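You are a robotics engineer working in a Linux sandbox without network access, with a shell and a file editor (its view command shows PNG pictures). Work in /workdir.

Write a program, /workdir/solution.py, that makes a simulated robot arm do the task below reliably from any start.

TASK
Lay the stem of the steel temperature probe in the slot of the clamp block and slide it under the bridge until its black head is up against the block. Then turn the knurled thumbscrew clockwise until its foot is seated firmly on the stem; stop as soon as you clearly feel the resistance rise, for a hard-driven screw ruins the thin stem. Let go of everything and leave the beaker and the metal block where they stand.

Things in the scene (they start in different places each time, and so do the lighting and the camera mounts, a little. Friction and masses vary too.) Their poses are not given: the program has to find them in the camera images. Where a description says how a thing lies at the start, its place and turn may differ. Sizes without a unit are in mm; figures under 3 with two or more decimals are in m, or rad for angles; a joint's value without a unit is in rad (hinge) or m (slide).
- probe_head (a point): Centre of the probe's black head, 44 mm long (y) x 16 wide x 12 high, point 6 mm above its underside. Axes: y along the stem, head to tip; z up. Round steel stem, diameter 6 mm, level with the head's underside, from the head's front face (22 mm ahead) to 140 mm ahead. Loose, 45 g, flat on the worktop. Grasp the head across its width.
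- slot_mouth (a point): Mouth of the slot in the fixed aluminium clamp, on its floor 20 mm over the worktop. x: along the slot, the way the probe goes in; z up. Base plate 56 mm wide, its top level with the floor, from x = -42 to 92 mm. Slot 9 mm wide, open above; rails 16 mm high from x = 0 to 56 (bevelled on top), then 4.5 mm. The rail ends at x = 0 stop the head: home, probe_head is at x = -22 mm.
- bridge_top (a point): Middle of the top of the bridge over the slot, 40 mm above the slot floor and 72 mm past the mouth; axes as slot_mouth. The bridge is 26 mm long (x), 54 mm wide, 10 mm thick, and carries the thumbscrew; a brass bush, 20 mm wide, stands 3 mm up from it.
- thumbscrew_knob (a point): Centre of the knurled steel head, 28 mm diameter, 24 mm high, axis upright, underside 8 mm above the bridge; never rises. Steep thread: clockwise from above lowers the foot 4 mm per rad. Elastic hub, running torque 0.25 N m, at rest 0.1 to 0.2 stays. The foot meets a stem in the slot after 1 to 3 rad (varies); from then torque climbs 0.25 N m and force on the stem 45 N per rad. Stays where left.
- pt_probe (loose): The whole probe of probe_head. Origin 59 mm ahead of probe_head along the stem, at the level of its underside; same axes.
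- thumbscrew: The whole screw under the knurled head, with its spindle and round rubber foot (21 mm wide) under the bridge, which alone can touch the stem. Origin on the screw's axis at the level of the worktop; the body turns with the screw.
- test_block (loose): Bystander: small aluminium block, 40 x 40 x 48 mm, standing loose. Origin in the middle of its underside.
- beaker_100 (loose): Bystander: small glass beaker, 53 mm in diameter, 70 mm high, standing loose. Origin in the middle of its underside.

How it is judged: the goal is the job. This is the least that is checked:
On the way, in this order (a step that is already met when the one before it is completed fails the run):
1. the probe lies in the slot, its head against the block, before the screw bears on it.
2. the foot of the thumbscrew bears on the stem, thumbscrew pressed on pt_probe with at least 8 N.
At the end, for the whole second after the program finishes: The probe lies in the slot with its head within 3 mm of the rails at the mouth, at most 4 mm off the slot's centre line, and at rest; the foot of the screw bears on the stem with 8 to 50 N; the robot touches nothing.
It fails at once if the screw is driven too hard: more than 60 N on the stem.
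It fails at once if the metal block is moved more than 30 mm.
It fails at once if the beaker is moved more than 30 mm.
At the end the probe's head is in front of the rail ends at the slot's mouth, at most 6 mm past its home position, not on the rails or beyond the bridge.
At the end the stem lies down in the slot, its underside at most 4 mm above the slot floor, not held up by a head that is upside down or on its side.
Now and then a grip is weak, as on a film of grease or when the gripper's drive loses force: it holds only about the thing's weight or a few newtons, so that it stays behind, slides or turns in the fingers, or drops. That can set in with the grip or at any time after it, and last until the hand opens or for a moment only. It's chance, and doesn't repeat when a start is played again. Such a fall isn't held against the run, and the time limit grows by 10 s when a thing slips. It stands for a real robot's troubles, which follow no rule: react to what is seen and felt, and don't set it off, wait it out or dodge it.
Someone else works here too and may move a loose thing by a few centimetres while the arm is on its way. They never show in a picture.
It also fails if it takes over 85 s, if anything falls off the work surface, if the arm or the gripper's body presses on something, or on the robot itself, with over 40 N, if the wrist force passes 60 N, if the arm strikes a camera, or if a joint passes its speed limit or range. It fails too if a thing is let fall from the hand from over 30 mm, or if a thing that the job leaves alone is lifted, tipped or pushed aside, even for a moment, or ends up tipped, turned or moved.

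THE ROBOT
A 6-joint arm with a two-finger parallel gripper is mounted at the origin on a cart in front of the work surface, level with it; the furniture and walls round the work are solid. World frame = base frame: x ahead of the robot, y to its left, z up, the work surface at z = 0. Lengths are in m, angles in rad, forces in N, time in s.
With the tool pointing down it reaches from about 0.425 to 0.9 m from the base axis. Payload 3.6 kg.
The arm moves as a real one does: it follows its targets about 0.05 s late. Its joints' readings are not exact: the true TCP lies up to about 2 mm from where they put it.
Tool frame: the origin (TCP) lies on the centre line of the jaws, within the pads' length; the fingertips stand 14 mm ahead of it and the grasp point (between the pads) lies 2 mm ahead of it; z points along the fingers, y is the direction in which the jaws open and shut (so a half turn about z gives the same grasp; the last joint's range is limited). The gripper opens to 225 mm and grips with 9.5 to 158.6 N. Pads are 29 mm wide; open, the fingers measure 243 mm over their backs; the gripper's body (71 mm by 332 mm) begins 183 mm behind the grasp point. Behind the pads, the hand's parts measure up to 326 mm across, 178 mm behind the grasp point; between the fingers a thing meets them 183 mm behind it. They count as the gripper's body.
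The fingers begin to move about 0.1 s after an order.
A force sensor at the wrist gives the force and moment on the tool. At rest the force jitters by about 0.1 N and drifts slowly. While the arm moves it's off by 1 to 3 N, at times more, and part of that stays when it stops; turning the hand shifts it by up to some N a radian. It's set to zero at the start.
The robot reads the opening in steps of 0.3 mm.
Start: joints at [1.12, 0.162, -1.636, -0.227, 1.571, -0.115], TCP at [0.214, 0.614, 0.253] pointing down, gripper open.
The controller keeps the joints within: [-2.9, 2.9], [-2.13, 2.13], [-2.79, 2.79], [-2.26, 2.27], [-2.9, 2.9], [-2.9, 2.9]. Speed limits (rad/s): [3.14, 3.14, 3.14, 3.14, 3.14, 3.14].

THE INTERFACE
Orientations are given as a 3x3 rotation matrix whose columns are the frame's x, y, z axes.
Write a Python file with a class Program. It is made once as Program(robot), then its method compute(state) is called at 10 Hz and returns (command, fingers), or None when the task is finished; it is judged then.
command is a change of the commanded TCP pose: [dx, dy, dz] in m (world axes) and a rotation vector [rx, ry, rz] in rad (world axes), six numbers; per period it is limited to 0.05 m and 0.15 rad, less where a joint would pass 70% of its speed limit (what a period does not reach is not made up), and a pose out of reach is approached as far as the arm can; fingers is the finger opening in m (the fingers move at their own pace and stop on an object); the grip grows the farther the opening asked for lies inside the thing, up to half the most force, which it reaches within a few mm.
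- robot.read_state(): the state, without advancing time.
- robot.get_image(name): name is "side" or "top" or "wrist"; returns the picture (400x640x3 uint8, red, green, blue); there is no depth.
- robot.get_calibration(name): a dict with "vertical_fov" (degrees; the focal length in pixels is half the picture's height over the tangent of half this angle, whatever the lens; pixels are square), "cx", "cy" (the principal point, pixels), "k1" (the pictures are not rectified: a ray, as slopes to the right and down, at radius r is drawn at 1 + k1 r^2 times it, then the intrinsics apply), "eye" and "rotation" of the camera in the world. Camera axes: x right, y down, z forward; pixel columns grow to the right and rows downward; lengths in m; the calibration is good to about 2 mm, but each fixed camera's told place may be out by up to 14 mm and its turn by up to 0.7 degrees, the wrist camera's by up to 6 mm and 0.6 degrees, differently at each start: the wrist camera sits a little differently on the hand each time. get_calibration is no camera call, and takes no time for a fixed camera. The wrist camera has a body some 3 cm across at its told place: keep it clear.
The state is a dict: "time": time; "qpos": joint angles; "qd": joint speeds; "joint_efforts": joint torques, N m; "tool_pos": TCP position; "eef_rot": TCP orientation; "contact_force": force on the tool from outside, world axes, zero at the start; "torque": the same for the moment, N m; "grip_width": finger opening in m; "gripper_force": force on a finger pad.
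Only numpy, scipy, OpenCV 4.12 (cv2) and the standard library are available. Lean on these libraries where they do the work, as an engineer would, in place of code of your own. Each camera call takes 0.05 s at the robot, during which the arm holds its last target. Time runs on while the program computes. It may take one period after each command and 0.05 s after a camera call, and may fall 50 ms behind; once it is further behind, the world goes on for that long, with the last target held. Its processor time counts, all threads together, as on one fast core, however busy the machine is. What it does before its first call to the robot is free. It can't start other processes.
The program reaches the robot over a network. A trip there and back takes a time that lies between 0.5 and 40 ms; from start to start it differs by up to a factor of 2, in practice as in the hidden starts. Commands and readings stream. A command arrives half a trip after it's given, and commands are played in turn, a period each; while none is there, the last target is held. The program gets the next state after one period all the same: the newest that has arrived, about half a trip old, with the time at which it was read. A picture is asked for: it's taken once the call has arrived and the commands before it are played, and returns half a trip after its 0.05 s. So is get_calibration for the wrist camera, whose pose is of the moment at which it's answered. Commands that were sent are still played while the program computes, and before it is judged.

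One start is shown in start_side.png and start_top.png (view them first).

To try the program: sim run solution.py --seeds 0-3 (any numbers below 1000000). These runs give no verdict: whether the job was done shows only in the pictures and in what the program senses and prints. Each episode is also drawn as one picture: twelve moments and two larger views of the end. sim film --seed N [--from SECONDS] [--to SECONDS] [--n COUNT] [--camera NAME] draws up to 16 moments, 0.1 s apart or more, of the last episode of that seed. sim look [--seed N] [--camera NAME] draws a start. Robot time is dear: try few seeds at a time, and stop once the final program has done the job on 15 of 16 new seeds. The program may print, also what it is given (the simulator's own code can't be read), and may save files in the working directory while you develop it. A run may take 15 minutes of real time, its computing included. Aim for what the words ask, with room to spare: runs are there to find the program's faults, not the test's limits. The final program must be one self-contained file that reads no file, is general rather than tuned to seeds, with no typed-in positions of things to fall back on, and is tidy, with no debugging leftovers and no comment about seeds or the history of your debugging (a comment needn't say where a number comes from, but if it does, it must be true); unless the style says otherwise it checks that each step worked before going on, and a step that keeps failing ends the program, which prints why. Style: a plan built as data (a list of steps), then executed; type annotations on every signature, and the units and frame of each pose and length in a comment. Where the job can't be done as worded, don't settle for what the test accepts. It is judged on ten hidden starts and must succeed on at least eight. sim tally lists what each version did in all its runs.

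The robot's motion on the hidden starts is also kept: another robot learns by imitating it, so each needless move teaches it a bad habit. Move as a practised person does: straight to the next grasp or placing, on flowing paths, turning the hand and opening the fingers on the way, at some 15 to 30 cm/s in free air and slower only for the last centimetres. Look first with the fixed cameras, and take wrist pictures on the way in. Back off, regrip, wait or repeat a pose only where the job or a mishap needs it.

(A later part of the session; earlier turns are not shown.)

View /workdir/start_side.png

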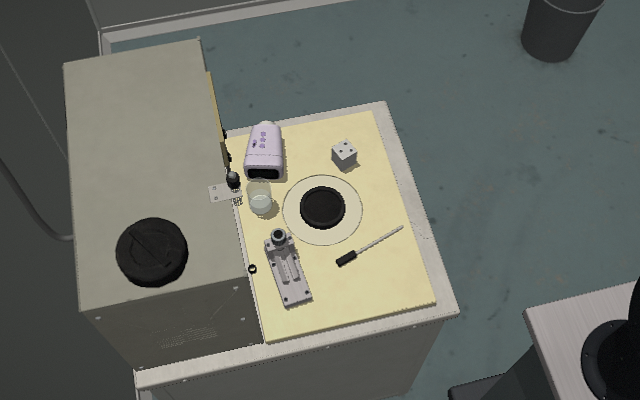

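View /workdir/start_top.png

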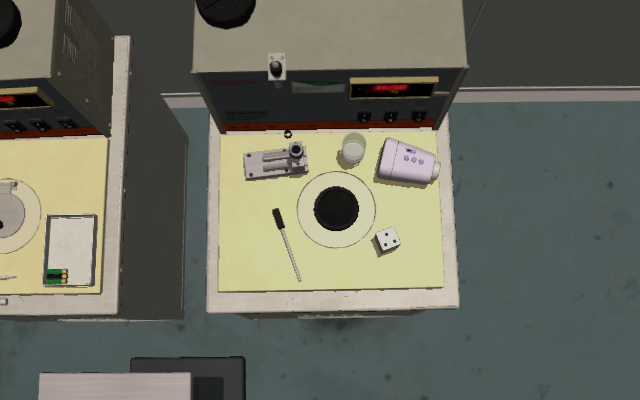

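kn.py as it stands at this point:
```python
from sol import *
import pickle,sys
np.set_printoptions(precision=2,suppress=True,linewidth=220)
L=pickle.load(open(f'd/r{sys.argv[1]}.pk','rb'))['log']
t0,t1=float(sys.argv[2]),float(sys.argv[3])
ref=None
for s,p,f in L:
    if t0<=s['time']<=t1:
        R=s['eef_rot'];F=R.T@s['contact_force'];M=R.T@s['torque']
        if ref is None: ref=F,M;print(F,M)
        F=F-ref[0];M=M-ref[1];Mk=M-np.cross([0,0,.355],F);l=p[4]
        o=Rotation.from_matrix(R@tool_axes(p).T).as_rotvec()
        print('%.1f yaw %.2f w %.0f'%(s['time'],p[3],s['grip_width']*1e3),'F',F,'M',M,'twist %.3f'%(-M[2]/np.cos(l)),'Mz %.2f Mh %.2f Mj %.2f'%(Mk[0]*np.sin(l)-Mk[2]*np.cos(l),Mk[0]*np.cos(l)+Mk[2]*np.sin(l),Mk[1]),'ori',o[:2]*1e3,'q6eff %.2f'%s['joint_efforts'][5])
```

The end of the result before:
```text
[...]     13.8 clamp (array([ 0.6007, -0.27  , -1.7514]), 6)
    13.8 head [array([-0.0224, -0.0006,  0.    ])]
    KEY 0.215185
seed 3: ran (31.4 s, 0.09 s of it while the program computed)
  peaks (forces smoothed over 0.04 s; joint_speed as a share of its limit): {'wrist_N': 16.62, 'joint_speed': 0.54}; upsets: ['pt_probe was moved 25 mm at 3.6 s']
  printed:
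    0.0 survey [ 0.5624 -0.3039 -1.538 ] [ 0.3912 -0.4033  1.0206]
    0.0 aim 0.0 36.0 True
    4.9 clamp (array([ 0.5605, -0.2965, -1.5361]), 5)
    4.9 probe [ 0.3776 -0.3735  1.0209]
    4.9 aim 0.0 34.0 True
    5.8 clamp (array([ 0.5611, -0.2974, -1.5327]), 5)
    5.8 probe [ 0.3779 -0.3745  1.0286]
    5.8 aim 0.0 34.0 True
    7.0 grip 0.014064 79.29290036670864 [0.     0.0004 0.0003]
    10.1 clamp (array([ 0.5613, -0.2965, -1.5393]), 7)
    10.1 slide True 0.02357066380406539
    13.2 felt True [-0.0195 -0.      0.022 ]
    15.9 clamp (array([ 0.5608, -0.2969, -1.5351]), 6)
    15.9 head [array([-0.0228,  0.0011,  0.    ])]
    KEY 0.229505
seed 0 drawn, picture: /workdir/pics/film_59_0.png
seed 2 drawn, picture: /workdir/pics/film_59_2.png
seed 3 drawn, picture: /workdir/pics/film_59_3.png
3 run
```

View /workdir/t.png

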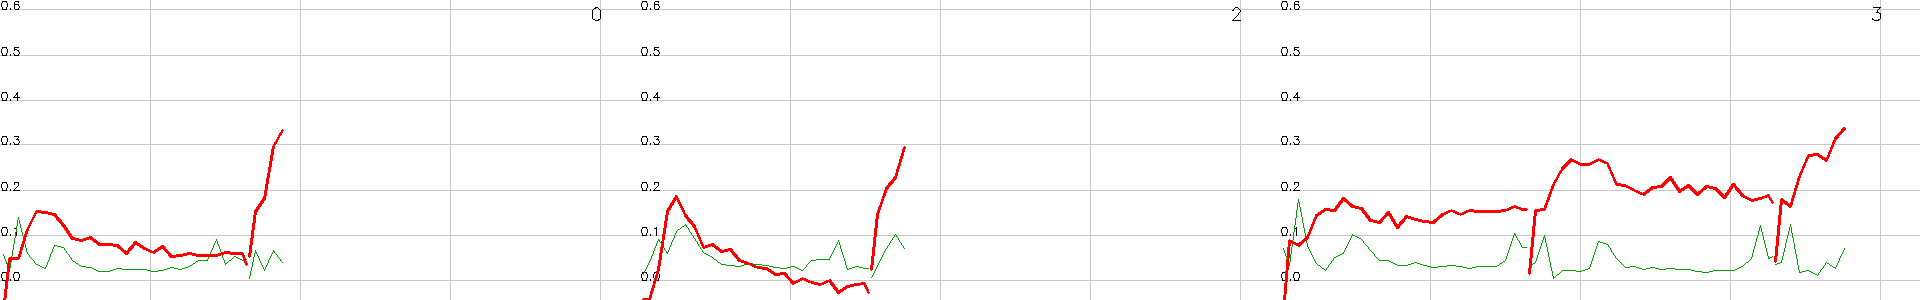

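```bash
cd /workdir; sed -i 's/0,0,.355/0,0,.365/' kn.py; python3 kn.py 2 14.7 22; python3 kn.py 0 20.5 28 | cut -c1-140
```

```text
[-0.22 -0.02  0.22] [ 0.02 -1.99  0.01]
14.7 yaw 0.60 w 46 F [0. 0. 0.] M [0. 0. 0.] twist -0.000 Mz 0.00 Mh 0.00 Mj 0.00 ori [ 2.24 -2.17] q6eff 1.81
14.8 yaw 0.60 w 46 F [-0.01  0.04 -0.46] M [-0.03  0.03 -0.01] twist 0.006 Mz -0.00 Mh -0.01 Mj 0.04 ori [ 2.13 -2.26] q6eff 1.66
14.9 yaw 0.60 w 46 F [ 0.2   0.1  -0.55] M [-0.01  0.04 -0.01] twist 0.010 Mz 0.02 Mh 0.02 Mj -0.04 ori [ 2.12 -2.27] q6eff 1.53
15.0 yaw 0.60 w 40 F [ 0.02  0.2  -0.12] M [-0.08  0.02  0.  ] twist -0.005 Mz -0.01 Mh -0.01 Mj 0.02 ori [ 1.83 -1.83] q6eff 1.41
15.1 yaw 0.58 w 28 F [-0.13  0.66  0.61] M [-0.64  0.06  0.01] twist -0.010 Mz -0.22 Mh -0.34 Mj 0.11 ori [ 1.38 -1.2 ] q6eff 1.32
15.2 yaw 0.54 w 26 F [ 3.61  1.69 -0.73] M [-0.45  1.08  0.03] twist -0.037 Mz 0.06 Mh 0.15 Mj -0.24 ori [ 0.33 -1.36] q6eff 2.28
15.3 yaw 0.48 w 26 F [ 6.53 -1.64 -6.45] M [0.84 2.26 0.03] twist -0.038 Mz 0.10 Mh 0.22 Mj -0.12 ori [-0.04 -0.91] q6eff 2.34
15.4 yaw 0.42 w 26 F [ 5.74 -0.63 -1.16] M [ 0.64  2.01 -0.02] twist 0.029 Mz 0.24 Mh 0.34 Mj -0.09 ori [-0.99 -0.06] q6eff 2.56
15.5 yaw 0.36 w 26 F [4.8  3.27 8.65] M [-1.09  1.76 -0.13] twist 0.157 Mz 0.17 Mh 0.02 Mj 0.01 ori [-1.97  1.06] q6eff 2.51
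15.6 yaw 0.30 w 26 F [ 4.44  4.55 10.24] M [-1.29  1.71 -0.16] twist 0.191 Mz 0.33 Mh 0.23 Mj 0.09 ori [-2.48  1.55] q6eff 2.53
15.7 yaw 0.24 w 26 F [4.8  2.12 7.15] M [-0.48  1.56 -0.13] twist 0.150 Mz 0.26 Mh 0.19 Mj -0.19 ori [-2.55  1.62] q6eff 2.52
15.8 yaw 0.18 w 26 F [ 4.33 -0.21  3.83] M [ 0.29  1.32 -0.11] twist 0.125 Mz 0.20 Mh 0.13 Mj -0.26 ori [-2.6   1.55] q6eff 2.49
15.9 yaw 0.12 w 26 F [ 3.57 -1.2   2.8 ] M [ 0.72  1.07 -0.07] twist 0.077 Mz 0.21 Mh 0.21 Mj -0.23 ori [-2.65  1.57] q6eff 2.46
16.0 yaw 0.06 w 26 F [ 2.26 -0.62  1.91] M [ 0.85  0.91 -0.07] twist 0.085 Mz 0.39 Mh 0.49 Mj 0.09 ori [-2.67  1.66] q6eff 2.44
16.1 yaw 0.00 w 26 F [ 1.93 -1.84  1.39] M [ 0.94  0.8  -0.06] twist 0.068 Mz 0.19 Mh 0.19 Mj 0.09 ori [-2.73  1.75] q6eff 2.44
16.2 yaw -0.06 w 26 F [ 1.73 -1.    1.89] M [ 0.97  0.71 -0.06] twist 0.073 Mz 0.37 Mh 0.48 Mj 0.08 ori [-2.74  1.8 ] q6eff 2.41
16.3 yaw -0.12 w 26 F [ 2.27 -1.71  1.72] M [ 0.97  0.63 -0.04] twist 0.050 Mz 0.22 Mh 0.28 Mj -0.20 ori [-2.76  1.87] q6eff 2.40
16.4 yaw -0.18 w 26 F [ 1.82 -1.13  2.29] M [ 0.99  0.53 -0.04] twist 0.042 Mz 0.33 Mh 0.48 Mj -0.14 ori [-2.77  1.93] q6eff 2.39
16.5 yaw -0.24 w 26 F [ 1.32 -0.89  2.36] M [ 1.    0.42 -0.03] twist 0.033 Mz 0.38 Mh 0.56 Mj -0.06 ori [-2.79  2.01] q6eff 2.41
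16.6 yaw -0.30 w 26 F [ 0.94 -0.86  2.01] M [ 1.03  0.33 -0.03] twist 0.032 Mz 0.40 Mh 0.59 Mj -0.02 ori [-2.78  2.07] q6eff 2.40
16.7 yaw -0.36 w 26 F [ 0.09 -1.17  1.83] M [ 1.04  0.23 -0.02] twist 0.018 Mz 0.34 Mh 0.52 Mj 0.20 ori [-2.81  2.07] q6eff 2.41
16.8 yaw -0.42 w 26 F [-0.12 -0.83  2.41] M [ 1.02  0.16 -0.02] twist 0.019 Mz 0.39 Mh 0.60 Mj 0.20 ori [-2.81  2.11] q6eff 2.35
16.9 yaw -0.48 w 26 F [ 0.81 -0.6   1.46] M [1.   0.09 0.  ] twist -0.002 Mz 0.41 Mh 0.67 Mj -0.20 ori [-2.84  2.09] q6eff 2.30
17.0 yaw -0.54 w 26 F [ 0.4  -0.82  3.74] M [ 0.98  0.01 -0.01] twist 0.010 Mz 0.37 Mh 0.58 Mj -0.13 ori [-2.85  2.11] q6eff 2.34
17.1 yaw -0.60 w 26 F [ 1.95 -1.7   3.3 ] M [0.82 0.79 0.  ] twist -0.000 Mz 0.10 Mh 0.17 Mj 0.08 ori [-2.83  2.18] q6eff 2.35
17.2 yaw -0.66 w 26 F [-4.26 -0.85  0.3 ] M [ 1.03 -1.38  0.  ] twist -0.005 Mz 0.37 Mh 0.61 Mj 0.17 ori [-2.93  2.12] q6eff 2.30
17.3 yaw -0.72 w 26 F [-5.29 -0.84  6.54] M [ 0.89 -1.96 -0.  ] twist 0.006 Mz 0.31 Mh 0.50 Mj -0.03 ori [-3.2   1.97] q6eff 2.38
17.4 yaw -0.78 w 26 F [-1.5  -0.71  0.85] M [ 0.81 -0.48  0.02] twist -0.021 Mz 0.27 Mh 0.48 Mj 0.07 ori [-3.15  2.02] q6eff 2.33
17.5 yaw -0.84 w 26 F [-1.68 -0.2   2.08] M [ 0.73 -0.59  0.01] twist -0.008 Mz 0.34 Mh 0.57 Mj 0.02 ori [-3.28  1.92] q6eff 2.35
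17.6 yaw -0.90 w 26 F [-1.07 -0.28 -2.53] M [ 0.57 -0.64  0.  ] twist -0.005 Mz 0.24 Mh 0.41 Mj -0.25 ori [-3.64  1.71] q6eff 2.35
17.7 yaw -0.92 w 26 F [-1.76  0.57 -1.87] M [ 0.5  -0.65  0.  ] twist -0.002 Mz 0.37 Mh 0.60 Mj -0.01 ori [-3.84  1.66] q6eff 2.26
17.8 yaw -0.92 w 26 F [ 1.03  0.3  -1.74] M [0.4  0.25 0.02] twist -0.021 Mz 0.25 Mh 0.45 Mj -0.13 ori [-4.05  1.42] q6eff 1.71
17.9 yaw -0.92 w 26 F [ 3.58  0.88 -3.63] M [ 0.22  1.27 -0.01] twist 0.009 Mz 0.29 Mh 0.46 Mj -0.04 ori [-4.19  0.93] q6eff 1.60
18.0 yaw -0.90 w 32 F [ 0.7   2.26 -0.09] M [-0.18  0.07  0.01] twist -0.011 Mz 0.33 Mh 0.55 Mj -0.18 ori [-3.49  2.12] q6eff 1.89
18.1 yaw -0.87 w 43 F [ 1.16 -2.22  1.7 ] M [0.3  0.2  0.03] twist -0.040 Mz -0.29 Mh -0.42 Mj -0.22 ori [-1.15  1.59] q6eff -3.03
18.2 yaw -0.81 w 46 F [-0.31  0.54 -0.07] M [-0.02 -0.09  0.01] twist -0.006 Mz 0.09 Mh 0.16 Mj 0.02 ori [0.61 2.07] q6eff -2.18
18.3 yaw -0.72 w 46 F [ 0.19 -0.56 -1.06] M [0.08 0.04 0.02] twist -0.028 Mz -0.08 Mh -0.09 Mj -0.03 ori [0.26 0.57] q6eff -2.71
18.4 yaw -0.61 w 46 F [ 0.07 -0.15 -0.31] M [0.07 0.02 0.01] twist -0.009 Mz 0.00 Mh 0.02 Mj -0.00 ori [0.26 0.21] q6eff -2.84
18.5 yaw -0.48 w 46 F [-0.57 -1.41 -0.43] M [0.06 0.02 0.01] twist -0.012 Mz -0.25 Mh -0.38 Mj 0.23 ori [0.46 0.39] q6eff -3.00
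18.6 yaw -0.34 w 46 F [-1.36 -0.11  1.04] M [ 0.05 -0.11  0.01] twist -0.016 Mz -0.01 Mh 0.02 Mj 0.38 ori [0.8  1.17] q6eff -3.12
18.7 yaw -0.21 w 46 F [ 2.41  0.91 -2.15] M [-0.03  0.27  0.02] twist -0.019 Mz 0.14 Mh 0.26 Mj -0.61 ori [0.07 0.57] q6eff -2.96
18.8 yaw -0.08 w 46 F [ 1.06 -0.18 -1.31] M [-0.03  0.11 -0.01] twist 0.008 Mz -0.05 Mh -0.09 Mj -0.28 ori [-0.41  0.24] q6eff -2.94
18.9 yaw 0.06 w 46 F [-0.04  0.14 -0.21] M [-0.    0.03  0.  ] twist -0.002 Mz 0.02 Mh 0.04 Mj 0.05 ori [-0.18  0.62] q6eff -2.96
19.0 yaw 0.19 w 46 F [-0.33 -0.25  0.37] M [-0.01  0.04  0.  ] twist -0.001 Mz -0.05 Mh -0.08 Mj 0.16 ori [-0.15  0.56] q6eff -2.93
19.1 yaw 0.31 w 46 F [ 0.35  0.77 -0.28] M [-0.03  0.03 -0.01] twist 0.016 Mz 0.14 Mh 0.21 Mj -0.09 ori [-0.2   0.31] q6eff -2.93
19.2 yaw 0.41 w 46 F [-0.67  0.8  -1.18] M [-0.06  0.03 -0.  ] twist 0.003 Mz 0.12 Mh 0.19 Mj 0.28 ori [-0.15 -0.04] q6eff -2.78
19.3 yaw 0.49 w 46 F [ 0.07  1.04 -0.69] M [-0.08  0.03 -0.  ] twist 0.005 Mz 0.16 Mh 0.26 Mj 0.01 ori [ 0.02 -0.53] q6eff -2.46
19.4 yaw 0.55 w 46 F [-0.21  0.4  -0.47] M [-0.08  0.03  0.  ] twist -0.001 Mz 0.03 Mh 0.06 Mj 0.11 ori [ 0.27 -0.98] q6eff -2.30
19.5 yaw 0.58 w 46 F [ 0.06  0.89 -0.07] M [-0.09  0.03 -0.02] twist 0.022 Mz 0.14 Mh 0.19 Mj 0.01 ori [ 0.55 -1.21] q6eff -2.05
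19.6 yaw 0.60 w 46 F [-0.38  1.06 -0.17] M [-0.12  0.03 -0.02] twist 0.023 Mz 0.16 Mh 0.22 Mj 0.17 ori [ 0.84 -1.32] q6eff -1.83
19.7 yaw 0.60 w 46 F [-0.43  0.33 -0.43] M [-0.05 -0.02  0.  ] twist -0.005 Mz 0.03 Mh 0.06 Mj 0.14 ori [ 0.91 -0.98] q6eff -1.92
19.8 yaw 0.60 w 46 F [ 0.3   0.43 -0.57] M [-0.07  0.05 -0.01] twist 0.015 Mz 0.06 Mh 0.07 Mj -0.06 ori [ 0.94 -0.71] q6eff -1.65
19.9 yaw 0.60 w 46 F [ 0.03 -0.11 -0.51] M [-0.03  0.05 -0.  ] twist 0.005 Mz -0.03 Mh -0.06 Mj 0.04 ori [ 0.73 -0.85] q6eff -1.53
20.0 yaw 0.60 w 46 F [ 0.1   0.07 -0.43] M [-0.02  0.03 -0.  ] twist 0.005 Mz 0.01 Mh 0.01 Mj -0.00 ori [ 0.72 -0.87] q6eff -1.35
20.1 yaw 0.60 w 40 F [ 0.13  0.26 -0.01] M [-0.07  0.04  0.01] twist -0.009 Mz 0.00 Mh 0.02 Mj -0.00 ori [ 0.62 -0.91] q6eff -1.09
20.2 yaw 0.58 w 28 F [ 0.21  0.17 -0.07] M [-0.07  0.05 -0.  ] twist 0.001 Mz -0.00 Mh -0.01 Mj -0.03 ori [ 0.59 -0.96] q6eff -0.94
20.3 yaw 0.54 w 27 F [-0.82  2.22  1.28] M [-0.27 -0.32 -0.02] twist 0.028 Mz 0.30 Mh 0.45 Mj -0.02 ori [ 0.72 -0.87] q6eff 2.89
20.4 yaw 0.48 w 27 F [-1.78  4.99  4.07] M [-1.68 -0.74 -0.13] twist 0.151 Mz 0.18 Mh 0.05 Mj -0.09 ori [ 1.59 -0.25] q6eff 2.44
20.5 yaw 0.42 w 27 F [-3.38  3.7   8.15] M [-1.56 -1.24 -0.18] twist 0.209 Mz 0.04 Mh -0.27 Mj -0.01 ori [-0.57  1.24] q6eff 2.70
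20.6 yaw 0.36 w 27 F [-1.93  3.25  5.28] M [-1.18 -0.77 -0.2 ] twist 0.233 Mz 0.17 Mh -0.10 Mj -0.06 ori [-0.39  0.87] q6eff 2.57
20.7 yaw 0.36 w 27 F [-1.55  3.62  7.55] M [-1.41 -0.69 -0.26] twist 0.300 Mz 0.17 Mh -0.21 Mj -0.13 ori [-0.7   0.81] q6eff 2.65
20.8 yaw 0.36 w 27 F [-2.52  2.95 12.93] M [-1.38 -0.82 -0.22] twist 0.259 Mz 0.03 Mh -0.38 Mj 0.10 ori [-0.45  0.55] q6eff 1.43
20.9 yaw 0.36 w 32 F [-2.28 -0.67  1.02] M [ 0.17 -0.22 -0.02] twist 0.023 Mz -0.03 Mh -0.08 Mj 0.61 ori [-0.51  0.33] q6eff 1.60
21.0 yaw 0.36 w 43 F [1.49 0.65 1.99] M [-0.1   0.19 -0.01] twist 0.010 Mz 0.08 Mh 0.12 Mj -0.36 ori [-0.68  0.09] q6eff -1.01
21.1 yaw 0.36 w 46 F [-0.14  0.37 -0.08] M [-0.09 -0.04  0.01] twist -0.008 Mz 0.02 Mh 0.04 Mj 0.01 ori [-1.75 -2.18] q6eff -1.77
21.2 yaw 0.36 w 46 F [-0.45 -0.69  0.63] M [0.01 0.03 0.  ] twist -0.003 Mz -0.13 Mh -0.20 Mj 0.19 ori [ 0.34 -5.14] q6eff -1.88
21.3 yaw 0.36 w 46 F [-0.17 -1.21  0.87] M [-0.02 -0.   -0.  ] twist 0.001 Mz -0.24 Mh -0.39 Mj 0.06 ori [-0.06 -5.31] q6eff -1.95
21.4 yaw 0.36 w 46 F [ 0.09  0.42 -1.06] M [-0.04  0.11 -0.01] twist 0.007 Mz 0.06 Mh 0.09 Mj 0.08 ori [-1.15 -6.22] q6eff -1.85
21.5 yaw 0.36 w 46 F [ 1.26  0.48 -1.47] M [-0.05  0.13 -0.  ] twist 0.005 Mz 0.07 Mh 0.11 Mj -0.33 ori [-1.62 -6.27] q6eff -1.90
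21.6 yaw 0.36 w 46 F [ 0.19  0.24 -1.94] M [-0.04  0.08  0.  ] twist -0.002 Mz 0.02 Mh 0.04 Mj 0.01 ori [-0.61 -4.97] q6eff -1.84
[ 0.82  0.81 -0.43] [-0.03 -1.94 -0.  ]
20.6 yaw 0.68 w 46 F [0. 0. 0.] M [0. 0. 0.] twist -0.000 Mz 0.00 Mh 0.00 Mj 0.00 ori [ 1.59 -0.72] q6eff 1.59
20.7 yaw 0.68 w 46 F [-0.03 -0.08 -0.14] M [ 0.01 -0.02  0.01] twist -0.006 Mz -0.01 Mh -0.01 Mj -0.01 ori [ 1.24 -0.21] q6eff 1.39
20.8 yaw 0.68 w 40 F [-0.24  0.07  0.23] M [-0.06  0.01  0.03] twist -0.034 Mz -0.04 Mh -0.02 Mj 0.10 ori [ 1.15 -0.13] q6eff 1.26
20.9 yaw 0.66 w 27 F [-0.21  5.48  0.9 ] M [-1.74 -0.03  0.02] twist -0.023 Mz 0.12 Mh 0.23 Mj 0.05 ori [ 1.08 -0.18] q6eff 1.05
21.0 yaw 0.62 w 26 F [-0.13  1.65 -1.41] M [-0.26  0.27  0.06] twist -0.071 Mz 0.13 Mh 0.32 Mj 0.32 ori [ 0.06 -0.62] q6eff 2.22
21.1 yaw 0.56 w 26 F [-2.38  7.51 11.46] M [-2.47 -0.91 -0.04] twist 0.049 Mz 0.18 Mh 0.21 Mj -0.04 ori [-0.4   0.26] q6eff 2.37
21.2 yaw 0.50 w 26 F [2.6  1.77 4.96] M [-0.29  0.62 -0.04] twist 0.048 Mz 0.22 Mh 0.28 Mj -0.33 ori [-0.25 -0.02] q6eff 2.54
21.3 yaw 0.44 w 26 F [-1.58  0.07  3.15] M [ 0.05 -0.58 -0.1 ] twist 0.113 Mz 0.12 Mh 0.01 Mj 0.00 ori [-0.49 -0.14] q6eff 2.44
21.4 yaw 0.38 w 26 F [-1.46 -0.52  1.94] M [ 0.35 -0.43 -0.13] twist 0.151 Mz 0.19 Mh 0.07 Mj 0.10 ori [-0.47 -0.35] q6eff 2.47
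21.5 yaw 0.32 w 26 F [-1.5   1.9   7.19] M [-0.45 -0.35 -0.13] twist 0.150 Mz 0.23 Mh 0.14 Mj 0.20 ori [-0.58 -0.09] q6eff 2.48
21.6 yaw 0.26 w 26 F [-0.94  1.59  6.97] M [-0.36 -0.29 -0.12] twist 0.146 Mz 0.22 Mh 0.12 Mj 0.05 ori [-0.7  -0.12] q6eff 2.50
21.7 yaw 0.20 w 26 F [-1.03  0.38  4.2 ] M [ 0.12 -0.36 -0.1 ] twist 0.121 Mz 0.22 Mh 0.17 Mj 0.02 ori [-0.75 -0.31] q6eff 2.49
21.8 yaw 0.14 w 26 F [-0.82 -0.66  2.87] M [ 0.39 -0.44 -0.08] twist 0.092 Mz 0.15 Mh 0.09 Mj -0.14 ori [-0.8  -0.43] q6eff 2.48
21.9 yaw 0.08 w 26 F [-1.23  0.21  2.39] M [ 0.46 -0.48 -0.07] twist 0.087 Mz 0.35 Mh 0.42 Mj -0.03 ori [-0.77 -0.5 ] q6eff 2.47
22.0 yaw 0.02 w 26 F [-0.94 -0.03  1.62] M [ 0.5  -0.5  -0.08] twist 0.094 Mz 0.32 Mh 0.37 Mj -0.16 ori [-0.82 -0.51] q6eff 2.50
22.1 yaw -0.04 w 26 F [-0.87  0.11  1.7 ] M [ 0.51 -0.51 -0.07] twist 0.078 Mz 0.35 Mh 0.44 Mj -0.19 ori [-0.8  -0.55] q6eff 2.47
22.2 yaw -0.10 w 26 F [-1.18 -0.48  2.35] M [ 0.48 -0.51 -0.07] twist 0.080 Mz 0.22 Mh 0.22 Mj -0.08 ori [-0.83 -0.57] q6eff 2.52
22.3 yaw -0.16 w 26 F [-1.11 -0.14  1.88] M [ 0.45 -0.5  -0.06] twist 0.076 Mz 0.26 Mh 0.31 Mj -0.10 ori [-0.82 -0.59] q6eff 2.45
22.4 yaw -0.22 w 26 F [-1.37 -0.42  1.93] M [ 0.42 -0.51 -0.05] twist 0.059 Mz 0.18 Mh 0.20 Mj -0.01 ori [-0.85 -0.61] q6eff 2.47
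22.5 yaw -0.28 w 26 F [-1.3   0.24  1.71] M [ 0.38 -0.5  -0.07] twist 0.083 Mz 0.30 Mh 0.36 Mj -0.02 ori [-0.87 -0.64] q6eff 2.42
22.6 yaw -0.34 w 26 F [-0.87  0.26  1.27] M [ 0.37 -0.48 -0.06] twist 0.069 Mz 0.30 Mh 0.37 Mj -0.16 ori [-0.86 -0.65] q6eff 2.42
22.7 yaw -0.40 w 26 F [-0.41  0.48  1.66] M [ 0.35 -0.46 -0.05] twist 0.061 Mz 0.32 Mh 0.42 Mj -0.31 ori [-0.84 -0.65] q6eff 2.46
22.8 yaw -0.46 w 26 F [-0.6   0.29  2.65] M [ 0.34 -0.46 -0.06] twist 0.074 Mz 0.29 Mh 0.35 Mj -0.24 ori [-0.81 -0.68] q6eff 2.43
22.9 yaw -0.52 w 26 F [-0.46 -0.6   2.32] M [ 0.35 -0.47 -0.04] twist 0.052 Mz 0.10 Mh 0.08 Mj -0.30 ori [-0.79 -0.71] q6eff 2.45
23.0 yaw -0.58 w 26 F [-2.21  0.21  0.97] M [ 0.34 -0.66 -0.05] twist 0.054 Mz 0.25 Mh 0.33 Mj 0.15 ori [-0.77 -0.7 ] q6eff 2.43
23.1 yaw -0.64 w 26 F [-0.44  0.57  4.28] M [ 0.27 -0.28 -0.05] twist 0.058 Mz 0.29 Mh 0.38 Mj -0.12 ori [-0.8  -0.76] q6eff 2.39
23.2 yaw -0.70 w 26 F [-2.21  0.66 -2.7 ] M [ 0.31 -0.94 -0.05] twist 0.055 Mz 0.33 Mh 0.45 Mj -0.13 ori [-0.63 -0.66] q6eff 2.43
23.3 yaw -0.76 w 26 F [-3.16  0.18  8.47] M [ 0.26 -1.35 -0.05] twist 0.054 Mz 0.21 Mh 0.26 Mj -0.20 ori [-0.77 -0.89] q6eff 2.45
23.4 yaw -0.82 w 26 F [-1.63  0.41 -2.06] M [ 0.2  -0.89 -0.05] twist 0.054 Mz 0.22 Mh 0.27 Mj -0.30 ori [-0.89 -1.11] q6eff 2.41
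23.5 yaw -0.88 w 26 F [-1.77  0.23 -4.47] M [ 0.09 -0.86 -0.05] twist 0.060 Mz 0.13 Mh 0.12 Mj -0.21 ori [-1.08 -1.27] q6eff 2.40
23.6 yaw -0.94 w 26 F [-0.32  0.05 -4.01] M [ 0.03 -0.73 -0.05] twist 0.059 Mz 0.07 Mh 0.01 Mj -0.62 ori [-1.05 -1.22] q6eff 2.44
23.7 yaw -0.96 w 26 F [-0.79  2.02 -2.87] M [ 0.02 -0.54 -0.05] twist 0.058 Mz 0.44 Mh 0.62 Mj -0.25 ori [-0.98 -1.21] q6eff 2.41
23.8 yaw -0.96 w 26 F [ 2.47 -0.57 -1.87] M [ 0.24  0.42 -0.03] twist 0.035 Mz 0.04 Mh 0.01 Mj -0.48 ori [-1.11 -1.33] q6eff 1.90
23.9 yaw -0.96 w 26 F [ 4.89 -1.06 -3.59] M [ 0.59  1.31 -0.03] twist 0.035 Mz 0.13 Mh 0.15 Mj -0.48 ori [-1.36 -1.68] q6eff 1.74
24.0 yaw -0.94 w 33 F [0.61 0.19 1.67] M [ 0.03 -0.07  0.02] twist -0.028 Mz 0.03 Mh 0.10 Mj -0.29 ori [-1.14 -0.89] q6eff 1.97
24.1 yaw -0.91 w 44 F [ 3.12 -1.64  0.44] M [0.19 0.3  0.08] twist -0.093 Mz -0.28 Mh -0.31 Mj -0.84 ori [-0.28 -0.37] q6eff -2.95
24.2 yaw -0.85 w 46 F [ 0.55 -0.02  1.05] M [ 0.04 -0.05  0.03] twist -0.036 Mz -0.01 Mh 0.04 Mj -0.25 ori [1.3  2.87] q6eff -2.14
24.3 yaw -0.76 w 46 F [ 1.53 -0.9   0.93] M [0.1  0.04 0.04] twist -0.043 Mz -0.15 Mh -0.17 Mj -0.51 ori [1.08 1.67] q6eff -2.54
24.4 yaw -0.65 w 46 F [ 0.64 -0.3   0.44] M [0.07 0.03 0.02] twist -0.026 Mz -0.04 Mh -0.02 Mj -0.20 ori [1.17 1.44] q6eff -2.75
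24.5 yaw -0.52 w 46 F [1.17 0.22 0.74] M [0.06 0.04 0.02] twist -0.026 Mz 0.06 Mh 0.13 Mj -0.38 ori [1.45 1.63] q6eff -2.96
24.6 yaw -0.38 w 46 F [-0.64 -0.61  2.54] M [ 0.05 -0.28  0.03] twist -0.041 Mz -0.12 Mh -0.12 Mj -0.05 ori [2.42 3.29] q6eff -3.01
24.7 yaw -0.25 w 46 F [ 2.28  0.17 -0.67] M [-0.02  0.32  0.02] twist -0.019 Mz 0.01 Mh 0.04 Mj -0.51 ori [0.7  1.06] q6eff -2.93
24.8 yaw -0.12 w 46 F [ 0.48  1.24 -0.35] M [-0.01  0.07  0.02] twist -0.027 Mz 0.21 Mh 0.39 Mj -0.10 ori [0.66 1.32] q6eff -2.98
24.9 yaw 0.01 w 46 F [ 0.45 -0.35  0.56] M [0.01 0.03 0.02] twist -0.018 Mz -0.08 Mh -0.09 Mj -0.13 ori [1.01 1.73] q6eff -2.96
25.0 yaw 0.14 w 46 F [-0.16  1.16  0.02] M [0.01 0.04 0.02] twist -0.022 Mz 0.21 Mh 0.38 Mj 0.10 ori [0.98 1.54] q6eff -2.93
25.1 yaw 0.27 w 46 F [ 0.36 -0.18  0.85] M [-0.02  0.04  0.01] twist -0.013 Mz -0.05 Mh -0.07 Mj -0.10 ori [0.97 1.26] q6eff -2.96
25.2 yaw 0.39 w 46 F [ 0.16  1.13 -0.04] M [-0.03  0.01  0.02] twist -0.020 Mz 0.18 Mh 0.33 Mj -0.05 ori [1.03 0.87] q6eff -2.86
25.3 yaw 0.49 w 46 F [0.25 0.61 0.03] M [-0.05  0.02  0.02] twist -0.023 Mz 0.07 Mh 0.16 Mj -0.07 ori [1.12 0.53] q6eff -2.79
25.4 yaw 0.57 w 46 F [-0.41  0.19 -0.23] M [-0.06  0.02  0.01] twist -0.013 Mz -0.01 Mh 0.01 Mj 0.17 ori [1.42 0.13] q6eff -2.57
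25.5 yaw 0.63 w 46 F [0.73 0.31 0.3 ] M [-0.04  0.01  0.  ] twist -0.003 Mz 0.04 Mh 0.06 Mj -0.25 ori [ 1.7  -0.27] q6eff -2.33
25.6 yaw 0.66 w 46 F [-0.55  0.41  0.66] M [ 0.01 -0.05  0.  ] twist -0.002 Mz 0.08 Mh 0.14 Mj 0.15 ori [ 1.86 -0.53] q6eff -2.13
25.7 yaw 0.68 w 46 F [-0.87 -0.46 -0.31] M [-0.01 -0.05 -0.  ] twist 0.003 Mz -0.09 Mh -0.15 Mj 0.27 ori [ 2.36 -0.91] q6eff -1.90
25.8 yaw 0.68 w 46 F [-0.63 -0.31 -0.23] M [ 0.01 -0.05 -0.  ] twist 0.000 Mz -0.05 Mh -0.09 Mj 0.18 ori [ 1.7  -1.93] q6eff -1.93
25.9 yaw 0.68 w 46 F [-0.29 -0.05 -0.43] M [-0.03 -0.02 -0.  ] twist 0.002 Mz -0.03 Mh -0.04 Mj 0.09 ori [ 0.6  -1.94] q6eff -1.72
26.0 yaw 0.68 w 46 F [-0.22 -0.33 -0.28] M [0.03 0.01 0.02] twist -0.021 Mz -0.06 Mh -0.07 Mj 0.09 ori [ 0.11 -1.74] q6eff -1.51
26.1 yaw 0.68 w 46 F [ 0.44  0.15 -0.76] M [-0.03  0.1   0.  ] twist -0.006 Mz 0.01 Mh 0.02 Mj -0.06 ori [-0.05 -1.7 ] q6eff -1.28
26.2 yaw 0.68 w 40 F [-0.54 -0.23  0.25] M [-0.04 -0.01  0.01] twist -0.010 Mz -0.07 Mh -0.10 Mj 0.19 ori [ 0.24 -1.46] q6eff -1.06
26.3 yaw 0.66 w 27 F [-0.11 -0.65 -0.52] M [0.19 0.02 0.01] twist -0.017 Mz -0.04 Mh -0.03 Mj 0.06 ori [ 0.17 -1.52] q6eff -0.88
26.4 yaw 0.62 w 27 F [ 2.64  1.22 -5.9 ] M [ 0.28  1.09 -0.03] twist 0.030 Mz 0.40 Mh 0.60 Mj 0.13 ori [ 0.66 -1.07] q6eff 2.71
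26.5 yaw 0.56 w 27 F [ 1.28  0.85 -1.2 ] M [-0.36  0.27 -0.11] twist 0.130 Mz 0.07 Mh -0.10 Mj -0.20 ori [ 1.06 -0.13] q6eff 2.35
26.6 yaw 0.50 w 27 F [ 2.82 -2.75 -5.66] M [ 0.98  0.92 -0.14] twist 0.160 Mz 0.11 Mh -0.09 Mj -0.11 ori [ 1.68 -0.54] q6eff 2.58
26.7 yaw 0.44 w 27 F [ 0.27 -1.65 -3.94] M [ 0.42  0.14 -0.24] twist 0.277 Mz 0.11 Mh -0.28 Mj 0.04 ori [ 1.97 -0.83] q6eff 2.60
26.8 yaw 0.44 w 27 F [-0.53 -0.22 -1.75] M [-0.02  0.08 -0.27] twist 0.311 Mz 0.17 Mh -0.22 Mj 0.27 ori [ 1.49 -0.52] q6eff 2.67
26.9 yaw 0.44 w 27 F [0.04 2.29 7.49] M [-1.23  0.01 -0.28] twist 0.331 Mz 0.03 Mh -0.48 Mj -0.00 ori [ 1.18 -0.12] q6eff 1.72
27.0 yaw 0.44 w 33 F [-0.95 -0.01 -0.51] M [ 0.03 -0.09 -0.02] twist 0.019 Mz 0.03 Mh 0.01 Mj 0.26 ori [ 1.05 -0.2 ] q6eff 1.82
27.1 yaw 0.44 w 44 F [ 0.72 -1.84  2.73] M [0.27 0.1  0.01] twist -0.014 Mz -0.22 Mh -0.34 Mj -0.16 ori [ 1.26 -0.05] q6eff -1.23
27.2 yaw 0.44 w 46 F [ 0.24  0.39 -1.06] M [-0.07  0.05  0.01] twist -0.012 Mz 0.03 Mh 0.07 Mj -0.04 ori [-1.06 -1.02] q6eff -1.77
27.3 yaw 0.44 w 46 F [-0.55 -0.32  2.19] M [ 0.04 -0.03  0.02] twist -0.026 Mz -0.06 Mh -0.05 Mj 0.17 ori [ 0.39 -1.16] q6eff -1.90
27.4 yaw 0.44 w 46 F [-0.63 -0.15  1.16] M [ 0.01 -0.    0.  ] twist -0.002 Mz -0.02 Mh -0.04 Mj 0.23 ori [ 0.17 -2.3 ] q6eff -1.93
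27.5 yaw 0.44 w 46 F [ 1.23 -0.39 -1.61] M [-0.03  0.07  0.01] twist -0.017 Mz -0.10 Mh -0.14 Mj -0.38 ori [-1.02 -3.28] q6eff -1.89
27.6 yaw 0.44 w 46 F [ 0.95 -0.51 -1.21] M [-0.02  0.11  0.02] twist -0.026 Mz -0.12 Mh -0.16 Mj -0.23 ori [-1.32 -3.13] q6eff -1.88
27.7 yaw 0.44 w 46 F [ 0.23  0.15 -0.74] M [0.   0.05 0.  ] twist -0.000 Mz 0.03 Mh 0.05 Mj -0.03 ori [-0.49 -2.26] q6eff -1.80
```

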